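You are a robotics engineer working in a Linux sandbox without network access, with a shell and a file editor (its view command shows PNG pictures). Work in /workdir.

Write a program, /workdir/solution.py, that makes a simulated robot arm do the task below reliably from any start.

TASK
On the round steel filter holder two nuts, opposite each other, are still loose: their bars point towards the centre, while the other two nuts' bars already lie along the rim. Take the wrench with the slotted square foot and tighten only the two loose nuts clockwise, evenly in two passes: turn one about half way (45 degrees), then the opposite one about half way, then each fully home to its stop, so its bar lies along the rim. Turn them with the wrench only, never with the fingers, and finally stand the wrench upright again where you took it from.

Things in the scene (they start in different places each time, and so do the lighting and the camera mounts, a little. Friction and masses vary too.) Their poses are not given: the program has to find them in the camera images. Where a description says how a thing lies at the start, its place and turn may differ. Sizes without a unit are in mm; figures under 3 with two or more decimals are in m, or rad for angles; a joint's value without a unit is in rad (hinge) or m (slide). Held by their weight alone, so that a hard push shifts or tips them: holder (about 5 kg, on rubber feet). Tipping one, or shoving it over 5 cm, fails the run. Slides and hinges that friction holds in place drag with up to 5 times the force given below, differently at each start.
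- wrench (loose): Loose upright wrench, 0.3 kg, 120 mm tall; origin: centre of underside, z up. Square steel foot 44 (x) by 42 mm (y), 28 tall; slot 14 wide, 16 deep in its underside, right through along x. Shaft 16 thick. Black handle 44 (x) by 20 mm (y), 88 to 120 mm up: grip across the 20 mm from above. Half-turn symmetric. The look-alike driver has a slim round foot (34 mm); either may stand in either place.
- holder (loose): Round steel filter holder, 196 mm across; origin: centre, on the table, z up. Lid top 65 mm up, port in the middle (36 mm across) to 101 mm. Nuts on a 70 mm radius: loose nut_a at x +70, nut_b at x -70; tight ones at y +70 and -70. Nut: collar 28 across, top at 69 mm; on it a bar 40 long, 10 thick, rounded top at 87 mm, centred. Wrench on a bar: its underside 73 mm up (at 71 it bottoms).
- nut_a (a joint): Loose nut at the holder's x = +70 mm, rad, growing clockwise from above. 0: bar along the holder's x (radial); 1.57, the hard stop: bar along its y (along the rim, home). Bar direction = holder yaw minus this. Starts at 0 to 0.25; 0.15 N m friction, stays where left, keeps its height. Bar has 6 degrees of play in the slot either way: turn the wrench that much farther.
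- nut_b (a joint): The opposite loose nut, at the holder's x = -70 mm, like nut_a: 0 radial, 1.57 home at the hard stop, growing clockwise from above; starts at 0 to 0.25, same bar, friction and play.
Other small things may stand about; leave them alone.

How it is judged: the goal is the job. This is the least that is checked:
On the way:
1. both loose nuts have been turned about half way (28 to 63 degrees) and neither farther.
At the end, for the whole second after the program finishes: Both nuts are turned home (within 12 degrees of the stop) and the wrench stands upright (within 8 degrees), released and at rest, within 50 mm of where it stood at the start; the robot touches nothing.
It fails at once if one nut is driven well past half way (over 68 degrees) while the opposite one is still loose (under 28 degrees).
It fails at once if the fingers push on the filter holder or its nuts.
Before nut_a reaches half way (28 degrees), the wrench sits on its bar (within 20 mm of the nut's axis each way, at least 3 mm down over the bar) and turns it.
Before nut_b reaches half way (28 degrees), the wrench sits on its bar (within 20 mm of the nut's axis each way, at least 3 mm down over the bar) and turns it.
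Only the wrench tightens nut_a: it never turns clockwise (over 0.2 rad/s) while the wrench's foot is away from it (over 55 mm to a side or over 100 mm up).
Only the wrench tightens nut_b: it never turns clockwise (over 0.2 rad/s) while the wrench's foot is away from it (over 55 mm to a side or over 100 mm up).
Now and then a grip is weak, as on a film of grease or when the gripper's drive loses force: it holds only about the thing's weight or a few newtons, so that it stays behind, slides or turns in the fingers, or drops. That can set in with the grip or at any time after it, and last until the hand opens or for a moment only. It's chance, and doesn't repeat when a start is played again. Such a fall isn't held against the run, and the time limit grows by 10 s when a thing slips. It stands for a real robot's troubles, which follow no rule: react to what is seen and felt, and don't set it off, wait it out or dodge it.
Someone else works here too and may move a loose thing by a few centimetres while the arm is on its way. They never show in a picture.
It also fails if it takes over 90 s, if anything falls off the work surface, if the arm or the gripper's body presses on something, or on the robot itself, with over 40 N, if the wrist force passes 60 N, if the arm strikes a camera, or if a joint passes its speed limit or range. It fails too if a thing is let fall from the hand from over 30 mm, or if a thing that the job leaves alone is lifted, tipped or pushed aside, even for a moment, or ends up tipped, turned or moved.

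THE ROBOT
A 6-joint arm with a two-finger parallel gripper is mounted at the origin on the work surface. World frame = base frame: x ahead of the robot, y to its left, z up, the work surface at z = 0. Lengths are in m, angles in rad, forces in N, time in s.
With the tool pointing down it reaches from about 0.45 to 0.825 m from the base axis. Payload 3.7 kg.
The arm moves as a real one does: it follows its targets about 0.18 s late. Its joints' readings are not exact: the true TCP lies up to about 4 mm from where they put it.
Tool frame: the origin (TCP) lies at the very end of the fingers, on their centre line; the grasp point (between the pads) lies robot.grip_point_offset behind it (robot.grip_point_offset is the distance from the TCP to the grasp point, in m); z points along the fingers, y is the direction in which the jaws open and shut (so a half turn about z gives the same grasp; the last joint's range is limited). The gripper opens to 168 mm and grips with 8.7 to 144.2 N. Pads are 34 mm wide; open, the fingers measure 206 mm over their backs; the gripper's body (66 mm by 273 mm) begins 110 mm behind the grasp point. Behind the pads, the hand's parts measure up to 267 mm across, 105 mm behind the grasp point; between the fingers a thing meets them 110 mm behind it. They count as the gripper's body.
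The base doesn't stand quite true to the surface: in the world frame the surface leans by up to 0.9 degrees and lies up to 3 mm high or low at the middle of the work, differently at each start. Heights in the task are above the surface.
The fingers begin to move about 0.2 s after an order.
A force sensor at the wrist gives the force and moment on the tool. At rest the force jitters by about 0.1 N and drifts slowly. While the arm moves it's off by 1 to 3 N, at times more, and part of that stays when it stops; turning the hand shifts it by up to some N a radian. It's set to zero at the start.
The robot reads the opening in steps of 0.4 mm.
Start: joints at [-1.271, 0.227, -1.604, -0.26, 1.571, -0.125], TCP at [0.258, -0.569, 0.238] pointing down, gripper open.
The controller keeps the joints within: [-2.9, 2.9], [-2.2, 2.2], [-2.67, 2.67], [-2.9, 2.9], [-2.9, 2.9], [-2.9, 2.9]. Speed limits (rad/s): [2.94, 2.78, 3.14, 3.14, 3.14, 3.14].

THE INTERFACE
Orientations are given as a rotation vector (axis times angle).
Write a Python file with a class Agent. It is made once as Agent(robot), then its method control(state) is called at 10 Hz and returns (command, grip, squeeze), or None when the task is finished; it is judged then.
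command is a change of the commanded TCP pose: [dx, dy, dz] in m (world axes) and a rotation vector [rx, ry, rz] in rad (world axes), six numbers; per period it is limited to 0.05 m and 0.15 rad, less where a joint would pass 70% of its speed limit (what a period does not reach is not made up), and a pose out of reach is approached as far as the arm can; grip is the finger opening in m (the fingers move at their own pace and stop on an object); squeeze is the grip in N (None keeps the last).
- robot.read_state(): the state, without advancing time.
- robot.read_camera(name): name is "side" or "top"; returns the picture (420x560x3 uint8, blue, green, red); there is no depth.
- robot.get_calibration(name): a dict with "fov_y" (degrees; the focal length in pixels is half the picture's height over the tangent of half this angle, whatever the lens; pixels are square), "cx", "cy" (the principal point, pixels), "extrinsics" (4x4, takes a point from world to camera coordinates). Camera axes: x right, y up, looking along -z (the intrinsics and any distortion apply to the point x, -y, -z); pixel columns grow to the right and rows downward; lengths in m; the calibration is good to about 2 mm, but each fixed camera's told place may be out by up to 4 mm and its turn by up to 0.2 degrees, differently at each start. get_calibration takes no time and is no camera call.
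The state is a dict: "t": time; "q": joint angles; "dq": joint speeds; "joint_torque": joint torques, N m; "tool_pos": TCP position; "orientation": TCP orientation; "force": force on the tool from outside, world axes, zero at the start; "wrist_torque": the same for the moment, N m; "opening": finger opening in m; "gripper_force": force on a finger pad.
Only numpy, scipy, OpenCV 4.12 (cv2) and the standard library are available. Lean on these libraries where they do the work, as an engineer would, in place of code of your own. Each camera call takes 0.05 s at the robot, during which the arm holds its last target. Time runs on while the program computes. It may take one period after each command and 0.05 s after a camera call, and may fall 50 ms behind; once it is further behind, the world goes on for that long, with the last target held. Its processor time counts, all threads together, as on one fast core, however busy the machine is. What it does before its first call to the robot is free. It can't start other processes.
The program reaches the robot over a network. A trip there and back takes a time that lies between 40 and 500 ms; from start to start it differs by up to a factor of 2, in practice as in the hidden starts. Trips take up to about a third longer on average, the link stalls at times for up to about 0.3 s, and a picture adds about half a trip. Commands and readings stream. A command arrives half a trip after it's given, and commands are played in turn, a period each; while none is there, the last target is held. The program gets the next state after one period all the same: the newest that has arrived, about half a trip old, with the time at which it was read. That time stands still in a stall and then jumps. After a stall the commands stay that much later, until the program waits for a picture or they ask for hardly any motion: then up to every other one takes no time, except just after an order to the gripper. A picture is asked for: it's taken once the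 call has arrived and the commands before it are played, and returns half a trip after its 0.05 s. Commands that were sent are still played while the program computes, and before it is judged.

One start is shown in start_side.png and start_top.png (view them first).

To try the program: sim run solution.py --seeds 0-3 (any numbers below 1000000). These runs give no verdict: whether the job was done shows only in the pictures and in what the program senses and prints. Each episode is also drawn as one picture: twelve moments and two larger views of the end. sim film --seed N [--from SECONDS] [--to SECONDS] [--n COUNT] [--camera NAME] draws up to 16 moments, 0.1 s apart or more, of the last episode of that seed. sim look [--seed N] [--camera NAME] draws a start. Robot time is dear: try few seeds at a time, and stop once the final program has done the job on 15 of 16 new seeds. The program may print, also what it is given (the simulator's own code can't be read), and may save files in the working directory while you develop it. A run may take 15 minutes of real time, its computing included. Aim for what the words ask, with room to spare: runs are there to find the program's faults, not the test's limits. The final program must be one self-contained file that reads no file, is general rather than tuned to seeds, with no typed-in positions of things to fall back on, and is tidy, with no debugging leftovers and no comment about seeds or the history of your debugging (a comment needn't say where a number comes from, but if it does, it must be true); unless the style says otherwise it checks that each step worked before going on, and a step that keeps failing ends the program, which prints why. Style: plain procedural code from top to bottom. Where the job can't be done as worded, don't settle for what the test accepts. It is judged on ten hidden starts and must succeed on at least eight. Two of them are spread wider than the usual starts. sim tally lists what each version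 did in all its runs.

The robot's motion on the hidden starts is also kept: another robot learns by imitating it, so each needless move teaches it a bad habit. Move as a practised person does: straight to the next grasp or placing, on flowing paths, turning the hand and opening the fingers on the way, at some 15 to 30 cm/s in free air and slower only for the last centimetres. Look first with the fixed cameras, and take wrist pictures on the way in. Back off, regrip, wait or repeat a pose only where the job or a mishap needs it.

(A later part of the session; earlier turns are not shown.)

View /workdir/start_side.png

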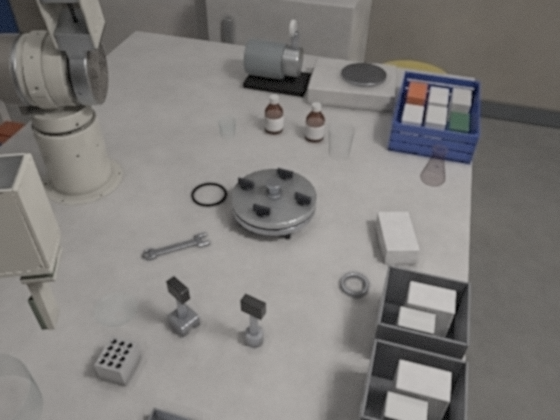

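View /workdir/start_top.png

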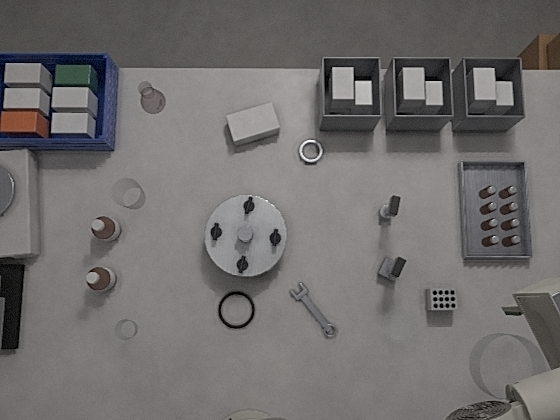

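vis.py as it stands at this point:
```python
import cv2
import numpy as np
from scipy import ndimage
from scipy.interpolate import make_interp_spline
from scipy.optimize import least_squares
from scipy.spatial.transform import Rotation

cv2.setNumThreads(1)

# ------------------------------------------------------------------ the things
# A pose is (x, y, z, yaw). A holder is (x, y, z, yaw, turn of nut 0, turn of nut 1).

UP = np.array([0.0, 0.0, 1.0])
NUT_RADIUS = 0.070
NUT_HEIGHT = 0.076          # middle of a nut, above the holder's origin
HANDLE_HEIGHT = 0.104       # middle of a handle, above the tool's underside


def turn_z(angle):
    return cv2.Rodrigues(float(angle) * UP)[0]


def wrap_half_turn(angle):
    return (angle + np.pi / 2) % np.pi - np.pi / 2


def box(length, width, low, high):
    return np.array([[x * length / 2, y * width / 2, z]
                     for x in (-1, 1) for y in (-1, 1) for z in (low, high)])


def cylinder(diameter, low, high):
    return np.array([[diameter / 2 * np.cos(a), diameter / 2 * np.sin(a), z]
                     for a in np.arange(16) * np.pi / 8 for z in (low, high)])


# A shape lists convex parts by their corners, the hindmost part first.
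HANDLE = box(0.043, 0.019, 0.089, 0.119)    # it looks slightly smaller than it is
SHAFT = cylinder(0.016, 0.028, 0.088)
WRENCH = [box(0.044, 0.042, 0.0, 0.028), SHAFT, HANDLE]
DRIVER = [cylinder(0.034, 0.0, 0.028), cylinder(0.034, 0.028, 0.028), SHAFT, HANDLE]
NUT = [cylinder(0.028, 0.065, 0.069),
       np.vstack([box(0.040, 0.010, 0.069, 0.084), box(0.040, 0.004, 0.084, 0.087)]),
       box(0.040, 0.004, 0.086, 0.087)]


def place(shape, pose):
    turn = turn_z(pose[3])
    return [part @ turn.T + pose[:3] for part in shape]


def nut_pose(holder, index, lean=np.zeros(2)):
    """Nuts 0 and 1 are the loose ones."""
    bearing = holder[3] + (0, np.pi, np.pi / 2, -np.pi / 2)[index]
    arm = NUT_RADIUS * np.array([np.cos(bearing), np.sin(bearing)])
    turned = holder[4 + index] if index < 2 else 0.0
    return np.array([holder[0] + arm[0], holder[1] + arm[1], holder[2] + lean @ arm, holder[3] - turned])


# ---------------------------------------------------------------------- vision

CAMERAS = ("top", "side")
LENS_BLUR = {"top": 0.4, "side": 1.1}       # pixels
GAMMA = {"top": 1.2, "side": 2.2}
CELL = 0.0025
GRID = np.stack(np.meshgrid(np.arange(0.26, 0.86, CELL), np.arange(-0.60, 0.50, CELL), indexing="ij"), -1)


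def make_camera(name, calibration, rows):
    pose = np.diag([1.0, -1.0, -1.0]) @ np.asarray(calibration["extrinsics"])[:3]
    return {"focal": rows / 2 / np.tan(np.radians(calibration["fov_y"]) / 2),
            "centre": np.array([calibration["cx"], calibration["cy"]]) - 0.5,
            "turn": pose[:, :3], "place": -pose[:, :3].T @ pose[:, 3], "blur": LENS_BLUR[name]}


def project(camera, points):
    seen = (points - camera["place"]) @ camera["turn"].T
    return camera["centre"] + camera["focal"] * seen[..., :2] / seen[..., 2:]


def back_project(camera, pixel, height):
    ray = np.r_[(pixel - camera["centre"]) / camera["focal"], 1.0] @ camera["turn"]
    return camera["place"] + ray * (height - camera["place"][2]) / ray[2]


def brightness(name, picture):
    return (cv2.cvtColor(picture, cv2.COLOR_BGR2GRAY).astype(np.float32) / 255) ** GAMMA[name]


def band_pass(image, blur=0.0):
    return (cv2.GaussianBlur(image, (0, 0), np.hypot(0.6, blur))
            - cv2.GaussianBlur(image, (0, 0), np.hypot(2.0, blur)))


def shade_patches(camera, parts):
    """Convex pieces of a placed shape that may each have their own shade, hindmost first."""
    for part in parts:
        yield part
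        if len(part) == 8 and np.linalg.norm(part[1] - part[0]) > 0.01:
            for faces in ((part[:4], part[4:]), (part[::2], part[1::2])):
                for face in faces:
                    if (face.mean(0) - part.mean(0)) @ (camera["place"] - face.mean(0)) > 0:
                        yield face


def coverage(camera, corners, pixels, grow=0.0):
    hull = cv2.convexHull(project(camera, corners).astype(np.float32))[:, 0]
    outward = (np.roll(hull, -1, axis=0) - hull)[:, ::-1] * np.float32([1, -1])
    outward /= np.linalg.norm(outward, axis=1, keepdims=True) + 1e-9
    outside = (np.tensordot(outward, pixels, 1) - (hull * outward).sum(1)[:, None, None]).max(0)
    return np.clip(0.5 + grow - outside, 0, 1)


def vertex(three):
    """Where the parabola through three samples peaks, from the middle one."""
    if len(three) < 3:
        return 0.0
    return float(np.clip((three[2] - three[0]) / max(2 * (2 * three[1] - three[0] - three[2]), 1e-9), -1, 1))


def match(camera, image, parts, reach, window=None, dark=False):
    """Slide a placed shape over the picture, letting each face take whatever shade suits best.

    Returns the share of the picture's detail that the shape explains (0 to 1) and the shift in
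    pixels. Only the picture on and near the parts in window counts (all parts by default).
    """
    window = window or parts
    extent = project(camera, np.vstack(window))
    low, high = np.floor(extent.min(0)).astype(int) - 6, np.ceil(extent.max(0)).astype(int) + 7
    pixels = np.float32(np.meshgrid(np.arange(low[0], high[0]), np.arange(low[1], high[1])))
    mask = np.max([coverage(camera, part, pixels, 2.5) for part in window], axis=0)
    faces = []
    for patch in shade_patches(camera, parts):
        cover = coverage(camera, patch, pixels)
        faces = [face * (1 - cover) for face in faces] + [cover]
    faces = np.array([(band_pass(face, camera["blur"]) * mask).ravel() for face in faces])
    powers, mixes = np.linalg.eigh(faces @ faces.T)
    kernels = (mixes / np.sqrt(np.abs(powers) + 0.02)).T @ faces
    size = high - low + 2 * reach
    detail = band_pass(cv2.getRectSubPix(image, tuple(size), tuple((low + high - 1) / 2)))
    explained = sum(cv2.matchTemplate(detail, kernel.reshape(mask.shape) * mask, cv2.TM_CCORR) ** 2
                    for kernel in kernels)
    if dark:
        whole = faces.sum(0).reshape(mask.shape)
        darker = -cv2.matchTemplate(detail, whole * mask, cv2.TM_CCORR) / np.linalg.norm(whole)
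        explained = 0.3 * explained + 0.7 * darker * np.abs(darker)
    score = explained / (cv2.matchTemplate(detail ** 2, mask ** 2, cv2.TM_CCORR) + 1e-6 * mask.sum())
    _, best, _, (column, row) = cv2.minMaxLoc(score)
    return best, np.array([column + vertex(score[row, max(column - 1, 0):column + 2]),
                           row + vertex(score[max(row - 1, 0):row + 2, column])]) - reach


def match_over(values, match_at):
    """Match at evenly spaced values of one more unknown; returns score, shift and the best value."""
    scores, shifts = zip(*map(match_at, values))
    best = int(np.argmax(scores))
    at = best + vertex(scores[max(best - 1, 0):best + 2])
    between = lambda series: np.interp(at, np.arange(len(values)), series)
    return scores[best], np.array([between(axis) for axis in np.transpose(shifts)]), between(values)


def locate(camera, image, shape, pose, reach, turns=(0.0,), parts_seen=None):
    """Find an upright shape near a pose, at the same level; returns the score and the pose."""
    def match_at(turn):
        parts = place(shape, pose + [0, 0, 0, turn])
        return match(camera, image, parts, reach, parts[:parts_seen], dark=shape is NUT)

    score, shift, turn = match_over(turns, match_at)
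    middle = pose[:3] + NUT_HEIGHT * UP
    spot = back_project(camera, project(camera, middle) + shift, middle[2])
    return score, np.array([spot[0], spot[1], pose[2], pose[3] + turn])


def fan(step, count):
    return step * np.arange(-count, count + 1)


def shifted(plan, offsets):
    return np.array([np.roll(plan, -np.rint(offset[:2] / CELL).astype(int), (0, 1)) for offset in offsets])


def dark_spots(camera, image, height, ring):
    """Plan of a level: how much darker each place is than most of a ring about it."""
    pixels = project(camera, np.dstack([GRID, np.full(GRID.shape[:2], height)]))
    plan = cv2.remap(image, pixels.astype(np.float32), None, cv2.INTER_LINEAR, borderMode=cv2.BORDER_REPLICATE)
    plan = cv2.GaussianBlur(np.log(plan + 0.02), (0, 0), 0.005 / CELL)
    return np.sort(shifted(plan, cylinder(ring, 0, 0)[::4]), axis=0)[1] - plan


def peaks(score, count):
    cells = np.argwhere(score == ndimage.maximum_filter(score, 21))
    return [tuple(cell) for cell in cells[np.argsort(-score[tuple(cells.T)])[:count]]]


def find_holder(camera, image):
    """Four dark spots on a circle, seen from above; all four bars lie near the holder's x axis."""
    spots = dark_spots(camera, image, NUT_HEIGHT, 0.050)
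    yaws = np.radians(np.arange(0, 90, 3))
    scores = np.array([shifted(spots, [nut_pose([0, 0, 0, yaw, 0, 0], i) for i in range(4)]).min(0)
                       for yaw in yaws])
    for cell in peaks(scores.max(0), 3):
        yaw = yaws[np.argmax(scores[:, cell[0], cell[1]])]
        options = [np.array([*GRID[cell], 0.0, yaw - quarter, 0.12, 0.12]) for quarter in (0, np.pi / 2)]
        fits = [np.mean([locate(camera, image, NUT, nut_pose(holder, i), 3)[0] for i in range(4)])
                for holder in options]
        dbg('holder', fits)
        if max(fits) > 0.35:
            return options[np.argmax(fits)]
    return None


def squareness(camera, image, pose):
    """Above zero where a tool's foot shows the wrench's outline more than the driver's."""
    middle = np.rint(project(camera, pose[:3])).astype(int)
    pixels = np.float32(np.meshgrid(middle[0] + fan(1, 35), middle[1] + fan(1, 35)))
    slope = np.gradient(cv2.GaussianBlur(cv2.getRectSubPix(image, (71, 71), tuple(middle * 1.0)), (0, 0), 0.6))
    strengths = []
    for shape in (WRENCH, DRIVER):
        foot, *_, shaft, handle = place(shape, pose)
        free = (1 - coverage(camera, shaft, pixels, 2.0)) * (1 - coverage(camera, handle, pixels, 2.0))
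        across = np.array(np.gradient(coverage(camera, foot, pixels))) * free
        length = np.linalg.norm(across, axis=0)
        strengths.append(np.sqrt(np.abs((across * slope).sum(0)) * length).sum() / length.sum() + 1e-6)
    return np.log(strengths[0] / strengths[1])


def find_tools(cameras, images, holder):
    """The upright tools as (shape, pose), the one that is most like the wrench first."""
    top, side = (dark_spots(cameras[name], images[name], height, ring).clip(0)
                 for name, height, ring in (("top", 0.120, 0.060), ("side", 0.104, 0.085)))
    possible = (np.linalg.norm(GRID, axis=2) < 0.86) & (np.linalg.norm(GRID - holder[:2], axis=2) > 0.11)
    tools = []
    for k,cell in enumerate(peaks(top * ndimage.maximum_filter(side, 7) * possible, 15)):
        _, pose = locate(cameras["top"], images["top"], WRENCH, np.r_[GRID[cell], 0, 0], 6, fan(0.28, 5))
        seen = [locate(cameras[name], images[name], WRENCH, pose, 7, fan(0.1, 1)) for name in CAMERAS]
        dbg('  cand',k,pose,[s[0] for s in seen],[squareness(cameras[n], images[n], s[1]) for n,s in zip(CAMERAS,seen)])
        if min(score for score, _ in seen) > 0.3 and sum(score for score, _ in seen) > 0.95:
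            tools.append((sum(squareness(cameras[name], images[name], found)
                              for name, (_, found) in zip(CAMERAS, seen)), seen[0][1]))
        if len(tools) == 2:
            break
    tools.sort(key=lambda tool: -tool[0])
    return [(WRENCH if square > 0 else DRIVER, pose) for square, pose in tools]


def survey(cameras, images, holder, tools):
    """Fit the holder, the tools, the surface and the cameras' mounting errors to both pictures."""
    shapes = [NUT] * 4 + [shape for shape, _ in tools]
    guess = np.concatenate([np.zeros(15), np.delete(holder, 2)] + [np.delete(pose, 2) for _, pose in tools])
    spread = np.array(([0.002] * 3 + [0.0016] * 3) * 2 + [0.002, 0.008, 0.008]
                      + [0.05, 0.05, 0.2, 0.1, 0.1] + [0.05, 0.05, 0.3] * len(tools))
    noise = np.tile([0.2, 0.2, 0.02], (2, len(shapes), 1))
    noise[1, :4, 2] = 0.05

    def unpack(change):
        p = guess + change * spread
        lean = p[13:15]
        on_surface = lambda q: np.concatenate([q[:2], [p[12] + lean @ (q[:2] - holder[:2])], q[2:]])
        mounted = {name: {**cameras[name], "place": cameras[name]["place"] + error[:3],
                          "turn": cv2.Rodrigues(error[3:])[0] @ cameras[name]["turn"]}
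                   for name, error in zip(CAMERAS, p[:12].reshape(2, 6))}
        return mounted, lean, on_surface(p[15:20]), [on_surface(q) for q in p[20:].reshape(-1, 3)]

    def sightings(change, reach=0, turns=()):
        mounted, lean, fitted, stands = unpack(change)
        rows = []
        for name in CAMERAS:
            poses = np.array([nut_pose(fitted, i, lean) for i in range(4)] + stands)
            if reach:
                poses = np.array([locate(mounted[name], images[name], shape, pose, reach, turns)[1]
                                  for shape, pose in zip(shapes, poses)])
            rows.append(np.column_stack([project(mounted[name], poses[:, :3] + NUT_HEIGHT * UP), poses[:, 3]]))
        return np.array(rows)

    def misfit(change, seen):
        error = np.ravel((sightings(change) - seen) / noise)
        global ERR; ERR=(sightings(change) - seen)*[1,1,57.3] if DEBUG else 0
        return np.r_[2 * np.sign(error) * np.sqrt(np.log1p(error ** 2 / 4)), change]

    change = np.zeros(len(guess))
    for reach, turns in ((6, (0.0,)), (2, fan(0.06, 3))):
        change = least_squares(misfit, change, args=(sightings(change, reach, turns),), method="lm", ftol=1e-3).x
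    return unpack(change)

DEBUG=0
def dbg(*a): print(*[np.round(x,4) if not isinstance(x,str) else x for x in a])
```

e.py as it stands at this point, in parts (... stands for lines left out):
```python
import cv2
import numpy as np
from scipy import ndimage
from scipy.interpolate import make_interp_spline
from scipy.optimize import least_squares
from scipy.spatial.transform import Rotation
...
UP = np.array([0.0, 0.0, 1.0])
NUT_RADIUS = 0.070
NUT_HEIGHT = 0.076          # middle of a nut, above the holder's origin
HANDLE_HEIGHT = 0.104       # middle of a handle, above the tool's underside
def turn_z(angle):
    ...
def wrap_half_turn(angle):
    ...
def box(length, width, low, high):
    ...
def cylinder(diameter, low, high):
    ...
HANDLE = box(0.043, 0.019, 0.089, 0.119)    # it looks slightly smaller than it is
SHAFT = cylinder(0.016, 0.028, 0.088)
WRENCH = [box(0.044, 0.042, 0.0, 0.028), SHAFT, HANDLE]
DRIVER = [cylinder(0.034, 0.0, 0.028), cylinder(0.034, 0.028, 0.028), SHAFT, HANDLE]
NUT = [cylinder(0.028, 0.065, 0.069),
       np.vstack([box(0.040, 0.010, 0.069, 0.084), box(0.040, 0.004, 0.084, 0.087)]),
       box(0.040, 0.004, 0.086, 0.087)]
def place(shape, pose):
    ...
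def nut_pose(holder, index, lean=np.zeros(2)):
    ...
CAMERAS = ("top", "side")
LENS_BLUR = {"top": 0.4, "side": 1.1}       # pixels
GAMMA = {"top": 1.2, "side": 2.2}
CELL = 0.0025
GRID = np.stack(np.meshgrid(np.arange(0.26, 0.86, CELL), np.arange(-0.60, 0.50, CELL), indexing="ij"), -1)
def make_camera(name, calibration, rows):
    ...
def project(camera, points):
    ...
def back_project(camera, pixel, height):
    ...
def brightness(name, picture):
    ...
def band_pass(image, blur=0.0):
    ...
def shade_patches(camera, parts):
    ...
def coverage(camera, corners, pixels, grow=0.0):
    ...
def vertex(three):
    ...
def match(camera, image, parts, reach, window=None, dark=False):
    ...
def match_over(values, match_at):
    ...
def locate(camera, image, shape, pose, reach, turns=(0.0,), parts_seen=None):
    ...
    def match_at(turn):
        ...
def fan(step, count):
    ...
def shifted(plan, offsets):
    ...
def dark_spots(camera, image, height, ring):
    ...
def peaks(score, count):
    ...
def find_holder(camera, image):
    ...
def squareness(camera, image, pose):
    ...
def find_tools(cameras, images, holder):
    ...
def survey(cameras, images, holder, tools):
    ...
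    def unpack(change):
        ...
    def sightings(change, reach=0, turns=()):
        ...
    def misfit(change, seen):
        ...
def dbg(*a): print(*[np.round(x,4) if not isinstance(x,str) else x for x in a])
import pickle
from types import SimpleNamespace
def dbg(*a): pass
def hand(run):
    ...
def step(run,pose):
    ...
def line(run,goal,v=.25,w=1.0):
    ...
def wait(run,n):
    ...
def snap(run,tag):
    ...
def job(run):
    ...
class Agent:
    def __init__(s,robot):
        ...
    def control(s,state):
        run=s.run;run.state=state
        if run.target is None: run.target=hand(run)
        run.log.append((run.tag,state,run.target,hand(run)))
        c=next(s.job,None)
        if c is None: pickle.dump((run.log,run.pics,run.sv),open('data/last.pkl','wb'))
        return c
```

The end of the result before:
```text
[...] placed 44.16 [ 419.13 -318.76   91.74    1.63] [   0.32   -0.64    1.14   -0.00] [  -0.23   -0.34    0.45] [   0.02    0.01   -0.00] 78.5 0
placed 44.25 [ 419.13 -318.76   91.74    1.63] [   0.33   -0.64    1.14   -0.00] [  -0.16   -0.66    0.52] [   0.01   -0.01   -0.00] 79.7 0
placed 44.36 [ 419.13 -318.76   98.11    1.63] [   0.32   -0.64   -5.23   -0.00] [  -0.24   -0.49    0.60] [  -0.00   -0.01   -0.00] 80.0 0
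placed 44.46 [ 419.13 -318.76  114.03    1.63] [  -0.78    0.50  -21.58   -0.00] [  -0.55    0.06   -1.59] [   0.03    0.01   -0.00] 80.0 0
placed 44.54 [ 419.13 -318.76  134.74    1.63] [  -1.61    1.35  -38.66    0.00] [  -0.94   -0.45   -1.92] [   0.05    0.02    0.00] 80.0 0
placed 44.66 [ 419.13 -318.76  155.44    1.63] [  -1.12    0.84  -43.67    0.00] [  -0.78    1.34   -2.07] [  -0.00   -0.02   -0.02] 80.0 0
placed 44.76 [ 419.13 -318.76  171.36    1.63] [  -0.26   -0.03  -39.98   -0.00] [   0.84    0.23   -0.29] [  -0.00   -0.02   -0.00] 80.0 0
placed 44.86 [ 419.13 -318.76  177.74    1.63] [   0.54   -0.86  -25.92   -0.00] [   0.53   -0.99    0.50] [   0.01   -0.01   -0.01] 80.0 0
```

```bash
cd /workdir; python3 - <<'E'
import re,pickle,numpy as np
s=open('vis.py').read()
s=s[:s.index('DEBUG=0')]
s='\n'.join(l for l in s.split('\n') if 'dbg(' not in l and 'global ERR' not in l)
s=s.replace("for k,cell in enumerate(peaks(top * ndimage.maximum_filter(side, 7) * possible, 15)):","for cell in peaks(top * ndimage.maximum_filter(side, 7) * possible, 15):")
s=s.replace("from scipy.interpolate import make_interp_spline\n","")
s=s.replace("turns=(0.0,), parts_seen=None):","turns=(0.0,)):")
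s=s.replace('''    def match_at(turn):
        parts = place(shape, pose + [0, 0, 0, turn])
        return match(camera, image, parts, reach, parts[:parts_seen], dark=shape is NUT)
''','''    def match_at(turn):
        parts = place(shape, pose + [0, 0, 0, turn])
        if shape is FOOT:
            block, *mouths, shaft = parts
            mouth = min(mouths, key=lambda part: np.linalg.norm(part.mean(0) - camera["place"]))
            return match(camera, image, [block, mouth, shaft], reach, window=[block])
        return match(camera, image, parts, reach, dark=shape is NUT)
''')
s=s.replace('''NUT = [cylinder''','''# What shows of the wrench below the hand: the foot, the two mouths of its slot, and the shaft.
FOOT = [WRENCH[0], *np.split(box(0.044, 0.014, 0.0, 0.016), 2), SHAFT]
NUT = [cylinder''')
s='''"""Tighten the filter holder's two loose nuts with the slotted wrench, evenly in two passes.

Both cameras survey the scene first. After that the arm hides the work from above, so the side
camera watches the wrench's foot and the nuts, and the wrist sensor guides the contacts.
The steps are generators that yield one command a period; job() lists them in order.
"""
from types import SimpleNamespace

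'''+s
open('p1.py','w').write(s.rstrip()+'\n')
log=pickle.load(open('data/e17.pkl','rb'))[0]
q=np.array([l[1]['q'] for l in log]);print(q.min(0),q.max(0))
for i in range(0,len(log),45):print(np.round(q[i],3),np.round(log[i][3],3),round(np.hypot(*log[i][3][:2]),3))
E
cat > p2.py <<'E'


# ---------------------------------------------------------------------- motion

PERIOD = 0.1
RISE = np.array([0.0, 0.0, 1.0, 0.0])
TWIST = np.array([0.0, 0.0, 0.0, 1.0])
TRAVEL_SPEED = 0.27
TWIST_SPEED = 1.2
WRIST_RANGE = 2.8           # of the last joint, with a margin
SENSOR_LEVER = 0.39         # from the wrist sensor down to the foot of the held wrench
SQUEEZE = 80.0
JAWS_OPEN = 0.064
GRIP_HEIGHT = 0.092         # of the fingertips, above the wrench's underside


class Mishap(Exception):
    """A step went wrong in a way that another try may put right."""


class Stuck(Exception):
    """The job can't go on."""


def hand_pose(run):
    ahead = Rotation.from_rotvec(run.state["orientation"]).apply([1, 0, 0])
    rough = run.state["q"][0] - run.state["q"][5]
    return np.r_[run.state["tool_pos"], rough + wrap_half_turn(np.arctan2(ahead[1], ahead[0]) - rough)]


def hand_yaw(run, yaw, places, still_to_turn=0.0):
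    """Of the yaws half a turn apart, the nearest that the last joint allows at all these places."""
    bearings = np.array([np.arctan2(spot[1], spot[0]) for spot in places])
    beyond = lambda option: np.abs(np.r_[bearings, bearings + still_to_turn] - option).max() - WRIST_RANGE
    return min(yaw + fan(np.pi, 2), key=lambda option: (max(beyond(option), 0), abs(option - run.target[3])))


def step(run, target):
    """Command a hand pose for one period."""
    change, run.target = target - run.target, np.array(target)
    yield np.r_[change[:3], 0, 0, change[3]], run.opening, SQUEEZE
    if run.holding and run.state["opening"] < 0.012:
        run.holding = False
        raise Mishap("the wrench slipped out of the fingers")


def move(run, *legs):
    """Flow through (pose, speed) legs with rounded corners; stop on running into something."""
    poses = np.array([run.target] + [pose for pose, _ in legs])
    spans = np.diff(poses, axis=0)
    times = np.r_[0, np.cumsum([max(np.linalg.norm(span[:3]) / speed, abs(span[3]) / TWIST_SPEED, 1e-3)
                                for span, (_, speed) in zip(spans, legs)])]
    ticks = np.arange(PERIOD - 0.2, times[-1] + 0.2 + PERIOD, PERIOD)
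    blend = np.hanning(23)[1:-1]
    path = [np.interp(ticks[:, None] + fan(0.02, 10), times, axis) @ blend / blend.sum() for axis in poses.T]
    free = run.state["force"]
    for pose in np.transpose(path):
        yield from step(run, pose)
        if np.linalg.norm(run.state["force"]) > np.linalg.norm(free) + 20:
            yield from step(run, hand_pose(run) + 0.003 * RISE)
            raise Mishap("the hand ran into something")


def set_jaws(run, opening):
    """Order an opening and wait until the fingers reach it or stop on something."""
    run.opening = opening
    for _ in range(20):
        before = run.state
        yield from step(run, run.target)
        now = run.state
        stopped = now["t"] > before["t"] and abs(now["opening"] - before["opening"]) < 0.001
        if abs(now["opening"] - opening) < 0.012 or (opening == 0 and now["gripper_force"] > 0 and stopped):
            return


def look(run, name):
    image = brightness(name, run.robot.read_camera(name))
    run.state = run.robot.read_state()
    return image


def side_force(run, unloaded):
    """The level force on the foot, from the wrist moment, which is steadier than the force reading."""
    moment = run.state["wrist_torque"] - unloaded["wrist_torque"]
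    return np.array([-moment[1], moment[0]]) / SENSOR_LEVER


def give_way(run, unloaded):
    return np.r_[np.clip(8e-5 * side_force(run, unloaded), -0.001, 0.001), 0, 0]


# ------------------------------------------------------- the wrench in the hand
# A Kalman filter keeps five offsets: from the arm's readings to the cameras' world (x, y), and
# from the fingertips to the foot's underside in the hand's axes (along the slot, across it, up).

def offset_map(yaw):
    return np.column_stack([np.eye(3)[:, :2], turn_z(yaw)])


def foot_pose(run):
    hand = hand_pose(run)
    return hand + np.r_[offset_map(hand[3]) @ run.offsets, 0]


def hand_for(run, foot):
    return foot - np.r_[offset_map(foot[3]) @ run.offsets, 0]


def doubt(run, *spreads):
    run.covariance = run.covariance + np.diag(np.square(spreads))


def correct(run, directions, errors, noise):
    """Take in that the foot is off its expected place by these errors along these directions."""
    rows = np.atleast_2d(directions) @ offset_map(hand_pose(run)[3])
    gain = run.covariance @ rows.T @ np.linalg.inv(rows @ run.covariance @ rows.T + noise ** 2 * np.eye(len(rows)))
    run.offsets = run.offsets + gain @ np.atleast_1d(errors)
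    run.covariance = run.covariance - gain @ rows @ run.covariance


def sight_foot(run, image):
    """Correct the offsets from where the side camera sees the held wrench's foot."""
    camera, foot = run.cameras["side"], foot_pose(run)
    score, seen = locate(camera, image, FOOT, foot, 4)
    slid_score, slid = locate(camera, image, FOOT, foot - 0.012 * RISE, 9)
    if slid_score > max(score + 0.08, 0.35):
        score, seen = slid_score, slid
    expected = project(camera, foot[:3])
    error = project(camera, seen[:3]) - expected
    dbg('  foot',score,slid_score,error)
    if score < 0.25:
        return
    if error[1] > 2.2 or abs(error[0]) > 3.5:
        doubt(run, 0, 0, 0.004, 0, 0.015)
    directions = (project(camera, foot[:3] + 0.001 * np.eye(3)) - expected).T / 0.001
    correct(run, directions, error, 0.3 if score > 0.45 else 0.6)


def lower_foot(run, level, unloaded, speed_at):
    """Lower the foot to a level, leaning lightly on what it meets; False if it is held up."""
    held_up, last_time = 0, None
    for _ in range(60):
        height = foot_pose(run)[2] - level
        target = run.target + give_way(run, unloaded)
        if run.state["t"] == last_time:
            target = run.target
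        elif run.state["force"][2] - unloaded["force"][2] > 6:
            held_up += 1
            target[2] = run.state["tool_pos"][2] - 0.0028
        else:
            target[2] -= speed_at(height) * PERIOD
        if height < 0.002 or held_up > 6:
            return height < 0.002
        target[2] = max(target[2], level - run.offsets[4] - 0.001)
        last_time = run.state["t"]
        yield from step(run, target)
    return False


# -------------------------------------------------------- taking the wrench up

def grip_pose(run, wrench):
    return wrench + GRIP_HEIGHT * RISE - np.r_[run.offsets[:2], 0, 0]


def close_on_handle(run):
    """Grip the wrench that rests at run.wrench, and check that the grip is square and firm."""
    for _ in range(3):
        yield from set_jaws(run, 0.0)
        if firm_grip(run):
            break
        yield from set_jaws(run, JAWS_OPEN)
    else:
        raise Mishap("the fingers got no firm grip on the handle")
    run.holding = True
    run.offsets[2:] = 0, 0, run.wrench[2] - run.state["tool_pos"][2]
    run.covariance[2:] = run.covariance[:, 2:] = 0
    doubt(run, 0, 0, 0.008, 0.0007, 0.0005)
    along = turn_z(run.target[3])[:, 0]
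    correct(run, along, along @ (run.wrench - foot_pose(run))[:3], 0.001)


def firm_grip(run):
    return abs(run.state["opening"] - 0.020) < 0.002 and run.state["gripper_force"] > SQUEEZE / 2


def sight_wrench(run, image):
    """Find the resting wrench at or near its last known place; False if it isn't seen."""
    camera = run.cameras["side"]
    score, seen = locate(camera, image, FOOT, run.wrench, 3)
    dbg('  wrench',score,(seen-run.wrench)*1e3)
    if on_holder(run, run.wrench):
        return score > 0.25
    if score > 0.45 and np.linalg.norm(seen - run.wrench) < 0.003:
        return True
    _, seen = locate(camera, image, FOOT, run.wrench, 32, fan(0.15, 4))
    score, seen = locate(camera, image, FOOT, seen, 2, fan(0.05, 2))
    dbg('  wrench moved?',score,(seen-run.wrench)*1e3)
    if score < 0.45 or any(np.linalg.norm((seen - other)[:2]) < 0.02 for other in run.others):
        return False
    run.wrench = seen
    return True


def on_holder(run, pose):
    return np.linalg.norm(pose[:2] - run.holder[:2]) < 0.1 and pose[2] > 0.04


def search_wrench(run):
    """Take the arm out of both cameras' way and find the wrench anew."""
    high = np.r_[run.target[:2], max(run.target[2], run.parked[2]), run.target[3]]
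    yield from move(run, (high, TRAVEL_SPEED), (run.parked, TRAVEL_SPEED))
    images = {name: look(run, name) for name in CAMERAS}
    tools = find_tools(run.cameras, images, run.holder)
    if not tools or tools[0][0] is not WRENCH:
        raise Stuck("the wrench no longer stands upright anywhere in view")
    run.wrench = tools[0][1]


def take_wrench(run):
    run.opening = JAWS_OPEN
    for _ in range(2):
        run.wrench[3] = hand_yaw(run, run.wrench[3], [run.wrench])
        above = grip_pose(run, run.wrench) + 0.075 * RISE
        clear = np.r_[run.target[:2], max(run.target[2], above[2]), run.target[3]]
        yield from move(run, (clear, 0.15), (above, TRAVEL_SPEED))
        if run.state["opening"] < JAWS_OPEN - 0.012:
            yield from set_jaws(run, JAWS_OPEN)
        if sight_wrench(run, look(run, "side")):
            break
        yield from search_wrench(run)
    grip = grip_pose(run, run.wrench)
    yield from move(run, (grip + 0.055 * RISE, 0.15), (grip + 0.025 * RISE, 0.15), (grip, 0.08))
    yield from close_on_handle(run)


# ------------------------------------------------------------ turning the nuts

HALF_WAY = np.pi / 4
HOME = np.pi / 2
PLAY = np.radians(6)
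BAR_TOP = 0.087             # this and the following: the foot's underside, above the surface
BOTTOMED = 0.071
SEATED = 0.074
HOVER = 0.106
OVER_PORT = 0.120
OVER_TOOLS = 0.145


def sight_holder(run, image, hidden):
    """Follow the holder if it has been moved, from the nuts that the wrench doesn't hide."""
    camera = run.cameras["side"]
    indices = [i for i in range(4) if i != hidden]

    def nuts_seen(holder):
        found = {i: locate(camera, image, NUT, nut_pose(holder, i, run.lean), 3) for i in indices}
        dbg('  nuts',[f[0] for f in found.values()],np.ravel([(f[1]-nut_pose(holder,i))[:2]*1e3 for i,f in found.items()]))
        return {i: pose[:2] for i, (score, pose) in found.items() if score > 0.45}

    def all_nuts(turn):
        holder = run.holder + [0, 0, 0, turn, 0, 0]
        return [part for i in indices for part in place(NUT[:2], nut_pose(holder, i, run.lean))]

    gaps = [np.linalg.norm(spot - nut_pose(run.holder, i)[:2]) for i, spot in nuts_seen(run.holder).items()]
    if sum(gap < 0.003 for gap in gaps) >= 2:
        return
    _, shift, turn = match_over(fan(0.08, 5), lambda turn: match(camera, image, all_nuts(turn), 28, dark=True))
    middle = run.holder[:3] + NUT_HEIGHT * UP
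    moved = run.holder + np.r_[back_project(camera, project(camera, middle) + shift, middle[2]) - middle, turn, 0, 0]
    seen = nuts_seen(moved)
    if len(seen) >= 2:
        nudged = lambda change: moved + [change[0], change[1], 0, change[2], 0, 0]
        fit = least_squares(lambda change: np.ravel([nut_pose(nudged(change), i)[:2] - spot
                                                     for i, spot in seen.items()]) / 0.001, np.zeros(3))
        dbg('  holder moved',nudged(fit.x)-run.holder,fit.fun)
        if np.abs(fit.fun).max() < 2.5:
            run.holder = nudged(fit.x)


def sight_turn(run, image, index):
    """Check how far a nut stands turned, if the side camera has a clear view of it."""
    pose = nut_pose(np.r_[run.holder[:4], HALF_WAY, HALF_WAY], index, run.lean)
    score, seen = locate(run.cameras["side"], image, NUT, pose, 2, fan(0.2, 5))
    turned = run.holder[3] - seen[3]
    dbg('  turn of',index,score,turned,run.holder[4+index])
    if score > 0.55 and abs(turned - run.holder[4 + index]) > 0.22:
        run.holder[4 + index] = turned


def next_turn(run):
    """The nut to turn next and its goal: both half way first, then both home. None when done."""
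    for goal, allowance in ((HALF_WAY, 0.2), (HOME, 0.12)):
        for index in run.order:
            if run.holder[4 + index] < goal - allowance:
                return index, goal
    return None


def carry(run, foot):
    """Lift the wrench straight out of where it is and bring its foot to a pose from above."""
    here, there = run.target, hand_for(run, foot)
    near = np.linalg.norm((there - here)[:2]) < 0.03
    within_holder = on_holder(run, foot_pose(run)) and on_holder(run, foot)
    level = run.holder[2] + (OVER_PORT if within_holder else OVER_TOOLS) - run.offsets[4]
    if near:
        level = there[2]
    legs = []
    if run.wound_up:
        here, run.wound_up = here + 0.002 * RISE + PLAY * TWIST, False
        legs.append((here, 0.015))
    legs += [(np.r_[here[:2], level, here[3]], 0.13 if within_holder else 0.18),
             (np.r_[there[:2], level, there[3]], TRAVEL_SPEED)]
    if not near:
        legs += [(there + 0.012 * RISE, 0.2), (there, 0.05)]
    yield from move(run, *legs)
    spread = 0.0007 if within_holder else 0.0015
    doubt(run, spread, spread, 0.001, 0.0003, 0.0007)


def bar_pose(run, index):
    """The pose of a nut, with the yaw that leaves the hand room to turn it home."""
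    bar = nut_pose(run.holder, index, run.lean)
    places = [nut_pose(run.holder, i) for i in (0, 1)]
    return np.r_[bar[:3], hand_yaw(run, bar[3], places, HOME + 2 * PLAY - run.holder[4 + index])]


def seat(run, index):
    """Slide the slot down over a bar; returns the wrist's readings from just before contact."""
    bar = bar_pose(run, index)
    across = turn_z(bar[3])[:, 1]
    aim = bar + np.r_[across * (0, 0, 0.005, -0.005)[run.misses % 4], 0]
    unloaded = run.state
    yield from move(run, (hand_for(run, aim + (BAR_TOP + 0.003) * RISE), 0.08))
    yield from lower_foot(run, bar[2] + SEATED, unloaded, lambda height: 0.018 if height > 0.009 else 0.035)
    height = foot_pose(run)[2] - bar[2]
    dbg('  seated',height*1e3,side_force(run,unloaded),run.offsets*1e3)
    if height > SEATED + 0.005:
        correct(run, UP, BAR_TOP - 0.001 - height, 0.001)
        doubt(run, 0.003, 0.003, 0.003, 0, 0.001)
        run.misses += 1
        raise Mishap("the slot missed the bar")
    run.misses = 0
    run.wrench = bar + BOTTOMED * RISE
    return unloaded


def regrip(run):
    """Take a fresh grip while the wrench stands on a bar."""
    run.holding = False
    yield from set_jaws(run, 0.05)
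    yield from move(run, (grip_pose(run, run.wrench), 0.08))
    yield from close_on_handle(run)


def turn(run, index, goal, unloaded):
    """Turn the seated wrench clockwise about the nut's axis: to an angle, or until the stop is felt."""
    radial = run.wrench[3] + run.holder[4 + index] - PLAY      # the hand's yaw for a nut at 0
    end = radial - goal - (0.16 if goal == HOME else 0.0)
    drags, speed, at_stop = [], 0.0, False
    for _ in range(80):
        left = run.target[3] - (radial - goal)
        speed = min(speed + 0.3, 0.9, max(0.1, 4.5 * (left - (0.02 if goal == HOME else -0.04))))
        foot = run.target + np.r_[offset_map(run.target[3]) @ run.offsets, 0] + give_way(run, unloaded)
        foot[3] = max(end, foot[3] - speed * PERIOD)
        if run.state["force"][2] - unloaded["force"][2] > 8:
            foot[2] += 0.0003
        yield from step(run, hand_for(run, foot))
        yaw = hand_pose(run)[3]
        drag = run.state["wrist_torque"][2] - unloaded["wrist_torque"][2]
        at_stop = radial - yaw > HOME - 0.1 and drag > (np.median(drags[-5:]) if drags else 0.6) + 0.25
        if not at_stop and not firm_grip(run):
            return False
        if radial - yaw > run.holder[4 + index]:
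            if radial - yaw < HOME - 0.1:
                drags.append(drag)
            run.holder[4 + index] = min(radial - yaw, HOME)
            run.wrench[3] = yaw + PLAY
        if at_stop or yaw < end + 0.04:
            break
    dbg('  turned',index,radial-yaw,at_stop,drag,np.median(drags),side_force(run,unloaded))
    run.wound_up = True
    if goal == HOME and not at_stop:
        run.holder[4 + index] = HOME - 0.15
        raise Mishap("the nut's stop wasn't felt")
    if not at_stop and np.median(drags) < 0.05:
        run.holder[4 + index] = run.before
        raise Mishap("the wrench turned without feeling the nut")
    if at_stop:
        yield from step(run, np.r_[run.target[:3], yaw])
    run.holder[4 + index] = goal
    across = turn_z(yaw)[:, 1]
    bend = across[:2] @ side_force(run, unloaded) / 3000
    correct(run, across, across @ (run.wrench - foot_pose(run))[:3] - bend, 0.001)
    return True


def tighten(run, index, goal):
    yield from carry(run, bar_pose(run, index) + HOVER * RISE)
    image = look(run, "side")
    sight_foot(run, image)
    sight_holder(run, image, hidden=index)
    sight_turn(run, image, 1 - index)
    if next_turn(run) != (index, goal):
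        raise Mishap("the other nut isn't turned as far as it should be")
    unloaded = yield from seat(run, index)
    run.before = run.holder[4 + index]
    if not firm_grip(run) or abs(run.offsets[2]) > 0.011 or -run.offsets[4] > GRIP_HEIGHT + 0.007:
        dbg('REGRIP',run.offsets)
        yield from regrip(run)
    for _ in range(3):
        if (yield from turn(run, index, goal, unloaded)):
            return
        dbg('REGRIP in turn')
        yield from regrip(run)
    raise Stuck("the handle keeps twisting in the fingers")


# --------------------------------------------------------------------- the job

def put_back(run):
    stand = np.r_[run.stand[:3], hand_yaw(run, run.stand[3], [run.stand])]
    yield from carry(run, stand + 0.03 * RISE)
    image = look(run, "side")
    sight_foot(run, image)
    sight_turn(run, image, run.order[1])
    if next_turn(run):
        raise Mishap("the last nut isn't home")
    unloaded = run.state
    run.wrench = stand
    yield from move(run, (hand_for(run, stand + 0.003 * RISE), 0.1))
    for _ in range(25):
        if run.state["force"][2] - unloaded["force"][2] > 3.5:
            break
        yield from step(run, np.r_[run.target[:2], max(run.target[2] - 0.0012, run.state["tool_pos"][2] - 0.005),
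                                   run.target[3]])
    else:
        raise Mishap("the wrench didn't meet the table")
    dbg('  down',(foot_pose(run)-stand)*1e3,run.state['force']-unloaded['force'])
    run.holding, run.opening = False, JAWS_OPEN
    yield from step(run, np.r_[run.target[:2], run.state["tool_pos"][2] - 0.001, run.target[3]])
    yield from set_jaws(run, JAWS_OPEN)
    yield from move(run, (run.target + 0.085 * RISE, 0.18))
    if not sight_wrench(run, look(run, "side")):
        yield from search_wrench(run)
    if np.linalg.norm((run.wrench - stand)[:2]) > 0.012:
        raise Mishap("the wrench doesn't stand in its place")


def look_around(run):
    for _ in range(3):
        images = {name: look(run, name) for name in CAMERAS}
        cameras = {name: make_camera(name, run.robot.get_calibration(name), len(images[name])) for name in CAMERAS}
        holder = find_holder(cameras["top"], images["top"])
        tools = [] if holder is None else find_tools(cameras, images, holder)
        if tools and tools[0][0] is WRENCH:
            run.cameras, run.lean, run.holder, (run.wrench, *run.others) = survey(cameras, images, holder, tools)
            dbg('scene',run.holder,run.wrench)
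            return
    raise Stuck("the holder isn't in view" if holder is None else "the wrench isn't in view")


def job(run):
    run.target = run.parked = hand_pose(run)
    look_around(run)
    run.order = sorted((0, 1), key=lambda i: np.linalg.norm((nut_pose(run.holder, i) - run.wrench)[:2]))
    mishaps = []
    while True:
        due = next_turn(run)
        try:
            if not run.holding:
                yield from take_wrench(run)
            if run.stand is None:
                run.stand = run.wrench.copy()
            if due is None:
                yield from put_back(run)
                print("Done: both nuts are home and the wrench stands in its place.")
                return
            yield from tighten(run, *due)
        except Mishap as mishap:
            mishaps.append(due)
            if mishaps.count(due) > 4:
                raise Stuck(f"a step keeps failing: {mishap}") from None
            print(f"Trying again at {run.state['t']:.1f} s: {mishap}.")


class Agent:
    def __init__(self, robot):
        self.run = SimpleNamespace(robot=robot, opening=JAWS_OPEN, holding=False, wound_up=False, misses=0,
                                   stand=None, offsets=np.zeros(5), covariance=np.eye(5) * 0.003 ** 2)
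        self.commands = job(self.run)

    def control(self, state):
        self.run.state = state
        try:
            return next(self.commands, None)
        except Stuck as reason:
            print(f"Stopped: {reason}.")
            return None
E
cat > dev.py <<'E'

import pickle
_R=[None]
def dbg(*a): print('%.1f'%_R[0].state['t'],*[np.array2string(np.array(x,float),precision=3 if np.abs(x).max()<1 else 2,suppress_small=True) if not isinstance(x,str) else x for x in a])
_A=Agent
class _W:
    def __init__(s,r): s.r=r;s.pics=[]
    def __getattr__(s,k): return getattr(s.r,k)
    def read_camera(s,n):
        p=s.r.read_camera(n);s.pics.append((n,p,s.r.read_state(),{k:(v.copy() if hasattr(v,'copy') else v) for k,v in vars(_R[0]).items() if k!='robot'}));return p
class Agent(_A):
    def __init__(s,r):
        s.w=_W(r);super().__init__(s.w);_R[0]=s.run;s.log=[]
    def control(s,st):
        c=super().control(st)
        s.log.append(('',st,s.run.target,hand_pose(s.run)))
        if c is None:
            for n in CAMERAS: im=look(s.run,n);dbg('final',n,[(lambda r:[r[0],s.run.holder[3]-r[1][3]])(locate(s.run.cameras[n],im,NUT,nut_pose(np.r_[s.run.holder[:4],1,1],i,s.run.lean),3,fan(.08,11))) for i in(0,1)].__class__(np.ravel([(lambda r:[r[0],s.run.holder[3]-r[1][3]])(locate(s.run.cameras[n],im,NUT,nut_pose(np.r_[s.run.holder[:4],1,1],i,s.run.lean),3,fan(.08,11))) for i in(0,1)])))
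            pickle.dump((s.log,s.w.pics),open('data/last.pkl','wb'))
        return c
E
cat > r.sh <<'E'
cat p1.py p2.py dev.py $EXTRA > e.py
for s in "$@"; do sim run e.py --seeds $s | grep -v '^1 run'; mv data/last.pkl data/r$s.pkl; done
E
bash r.sh 0 1 3
```

```text
[-1.27109488 -0.40140958 -2.37052262 -0.79764806  1.56756852 -0.8278429 ] [-0.27018866  0.22722782 -1.60495611 -0.25952447  1.57276173  1.92339932]
[-1.271  0.227 -1.605 -0.26   1.571 -0.125] [ 0.257 -0.569  0.238 -1.146] 0.625
[-0.799  0.191 -2.177 -0.798  1.571 -0.828] [ 0.419 -0.319  0.092  0.029] 0.527
[-0.335  0.063 -1.968 -0.46   1.571  0.483] [ 0.538 -0.105  0.185 -0.818] 0.549
[-0.319 -0.113 -2.063 -0.378  1.571  0.783] [ 0.494 -0.081  0.207 -1.102] 0.501
[-0.272 -0.339 -2.369 -0.458  1.57   1.135] [ 0.416 -0.036  0.167 -1.407] 0.418
[-0.335  0.088 -1.998 -0.515  1.571  0.975] [ 0.538 -0.105  0.169 -1.31 ] 0.549
[-0.292 -0.281 -2.193 -0.342  1.571  1.222] [ 0.448 -0.053  0.209 -1.514] 0.452
[-0.271 -0.341 -2.371 -0.458  1.571  1.92 ] [ 0.416 -0.035  0.167 -2.191] 0.417
[-0.795 -0.062 -1.951 -0.318  1.57  -0.794] [ 0.419 -0.316  0.228 -0.001] 0.525
seed 0: ran (35.88 s, 0.64 s of it while the program computed)
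  peaks (forces smoothed over 0.04 s; joint_speed as a share of its limit): {'wrist_N': 20.59, 'joint_speed': 0.51}
  printed:
    0.2 scene [ 0.602 -0.047  0.001 -0.734  0.023  0.206] [ 0.595 -0.293 -0.001  0.158]
    2.9   wrench 0.847 [0.04  0.107 0.    0.   ]
    7.2   foot 0.431 0.445 [ 0.99 -1.46]
    7.2   nuts [0.72  0.285 0.769] [-0.25  0.75  0.07  1.01  0.25 -0.04]
    7.2   turn of 1. 0.712 0.217 0.206
    9.0   seated 74.23 [-0.028 -0.043] [  2.12   2.51  -2.06   0.18 -92.91]
    10.4   turned 0. 0.766 0. 0.175 0.231 [-2.57 -0.03]
    12.2   foot 0.624 0.63 [ 0.093 -0.305]
    12.2   nuts [0.895 0.786 0.77 ] [-0.06  1.1  -0.03 -0.35  0.29  0.12]
    12.2   turn of 0. 0.895 0.765 0.785
    14.0   seated 74.33 [0.001 0.021] [  5.28   1.26  -5.47   0.26 -92.85]
    15.2   turned 1. 0.766 0. 0.251 0.29 [-0.264  0.465]
    17.1   foot 0.361 0.38 [-0.638  0.261]
    17.1   nuts [0.713 0.251 0.76 ] [ 0.11  1.16 -5.38  9.07  0.22 -0.09]
    17.1   turn of 1. 0.713 0.699 0.785
    18.9   seated 75.17 [ 0.013 -0.036] [  4.93   1.03  -5.12   0.29 -92.83]
    21.1   turned 0. 1.6 1. 0.635 0.23 [-0.34  1.31]
    23.4   foot 0.63 0.617 [-0.157 -0.081]
    23.4   nuts [0.793 0.784 0.766] [ 0.414  0.311 -0.041 -0.373  0.331  0.279]
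    23.4   turn of 0. 0.789 1.56 1.57
    25.5   seated 75.08 [0.049 0.026] [  4.87   0.01  -5.5    0.44 -92.33]
    27.8   turned 1. 1.6 1. 0.737 0.291 [-1.4   0.64]
    31.0   foot 0.709 0.723 [-1.51 -0.07]
    31.0   turn of 1. 0.295 1.15 1.57
    32.3   down [ 0.81 -0.91  1.67 -0.03] [-0.86  1.2   9.58]
    34.0   wrench 0.754 [ 1.35 -0.99  0.    0.  ]
    Done: both nuts are home and the wrench stands in its place.
    34.1 final top [0.42 1.57 0.45 1.58]
    34.4 final side [0.72 1.53 0.35 0.93]
seed 0 drawn, picture: /workdir/pics/film_29_0.png
seed 1: stopped at 11.21 s: the force at the wrist passed 60 N (11.21 s, 0.49 s of it while the program computed)
  peaks (forces smoothed over 0.04 s; joint_speed as a share of its limit): {'wrist_N': 60.54, 'joint_speed': 0.17}
  printed:
    0.3 scene [ 0.588  0.046 -0.002  0.708  0.21   0.065] [ 0.582 -0.36  -0.     0.061]
    2.8   wrench 0.564 [-0.9  -1.67  0.    0.  ]
    7.8   foot 0.28 0.286 [-0.84 -2.52]
    7.8   nuts [0.446 0.507 0.762] [-0.48  0.22  1.87  1.42 -0.07  0.4 ]
    7.8   turn of 0. 0.449 0.17 0.21
    9.6   seated 88.17 [1.19 0.96] [ -3.82   4.24   1.78   0.35 -92.67]
    Trying again at 9.6 s: the slot missed the bar.
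    10.3   foot 0.356 0.356 [-6.34 -5.03]
    10.3   nuts [0.439 0.531 0.758] [-0.45  0.25  1.72  1.15 -0.01  0.37]
    10.3   turn of 0. 0.441 0.167 0.21
seed 1 drawn, picture: /workdir/pics/film_30_1.png
seed 3: ran (36.17 s, 0.89 s of it while the program computed)
  peaks (forces smoothed over 0.04 s; joint_speed as a share of its limit): {'wrist_N': 11.01, 'joint_speed': 0.46}
  printed:
    0.2 scene [ 0.619 -0.11  -0.001  0.231  0.163  0.204] [ 0.721 -0.402 -0.001 -0.256]
    3.3   wrench 0.541 [0.322 0.458 0.    0.   ]
    8.0   foot 0.251 0.264 [0.551 0.268]
    8.0   nuts [0.617 0.702 0.789] [-0.15   0.274  0.274 -0.27   0.086  0.348]
    8.0   turn of 1. 0.615 0.208 0.204
    9.8   seated 74.33 [-0.028 -0.014] [  0.54  -0.18  -0.03  -0.04 -93.17]
    10.9   turned 0. 0.75 0. 0.687 0.715 [-3.91 -3.08]
    12.8   foot 0.27 0.3 [-0.27 -1.5 ]
    12.8   nuts [0.65  0.701 0.707] [-0.551  0.231  0.309 -0.297  0.199 -0.064]
    12.8   turn of 0. 0.65 0.787 0.785
    14.6   seated 74.94 [0.13 4.36] [  1.58   2.01  -1.66   0.17 -92.78]
    15.9   turned 1. 0.759 0. 0.685 0.698 [ 0.72 -1.34]
    17.8   foot 0.271 0.289 [ 0.269 -0.187]
    17.8   nuts [0.707 0.702 0.797] [-0.267  0.499  0.278 -0.327  0.151  0.528]
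    17.8   turn of 1. 0.707 0.766 0.785
    19.6   seated 74.32 [-0.052 -0.002] [  0.72   1.66  -0.67   0.11 -92.46]
    21.9   turned 0. 1.61 1. 1.1 0.72 [-2.19  0.21]
    24.0   foot 0.328 0.34 [0.172 0.452]
    24.0   nuts [0.759 0.707 0.675] [ 0.05  0.27  1.54  0.19 -0.54 -0.18]
    24.0   turn of 0. 0.765 1.61 1.57
    25.7   seated 74.3 [1.3  1.93] [  3.6   -0.15  -3.12   0.44 -92.32]
    28.1   turned 1. 1.62 1. 1.09 0.731 [-2.67 -0.2 ]
    31.3   foot 0.347 0.335 [-0.019 -0.752]
    31.3   turn of 1. 0.701 1.56 1.57
    32.6   down [ 0.296 -0.626  0.854  0.007] [-0.36 -0.58  7.46]
    34.3   wrench 0.678 [ 0.65 -2.04  0.    0.  ]
    Done: both nuts are home and the wrench stands in its place.
    34.4 final top [0.73 1.6  0.72 1.59]
    34.7 final side [0.05 1.88 0.71 1.57]
seed 3 drawn, picture: /workdir/pics/film_31_3.png
mv: cannot stat 'data/last.pkl': No such file or directory
```

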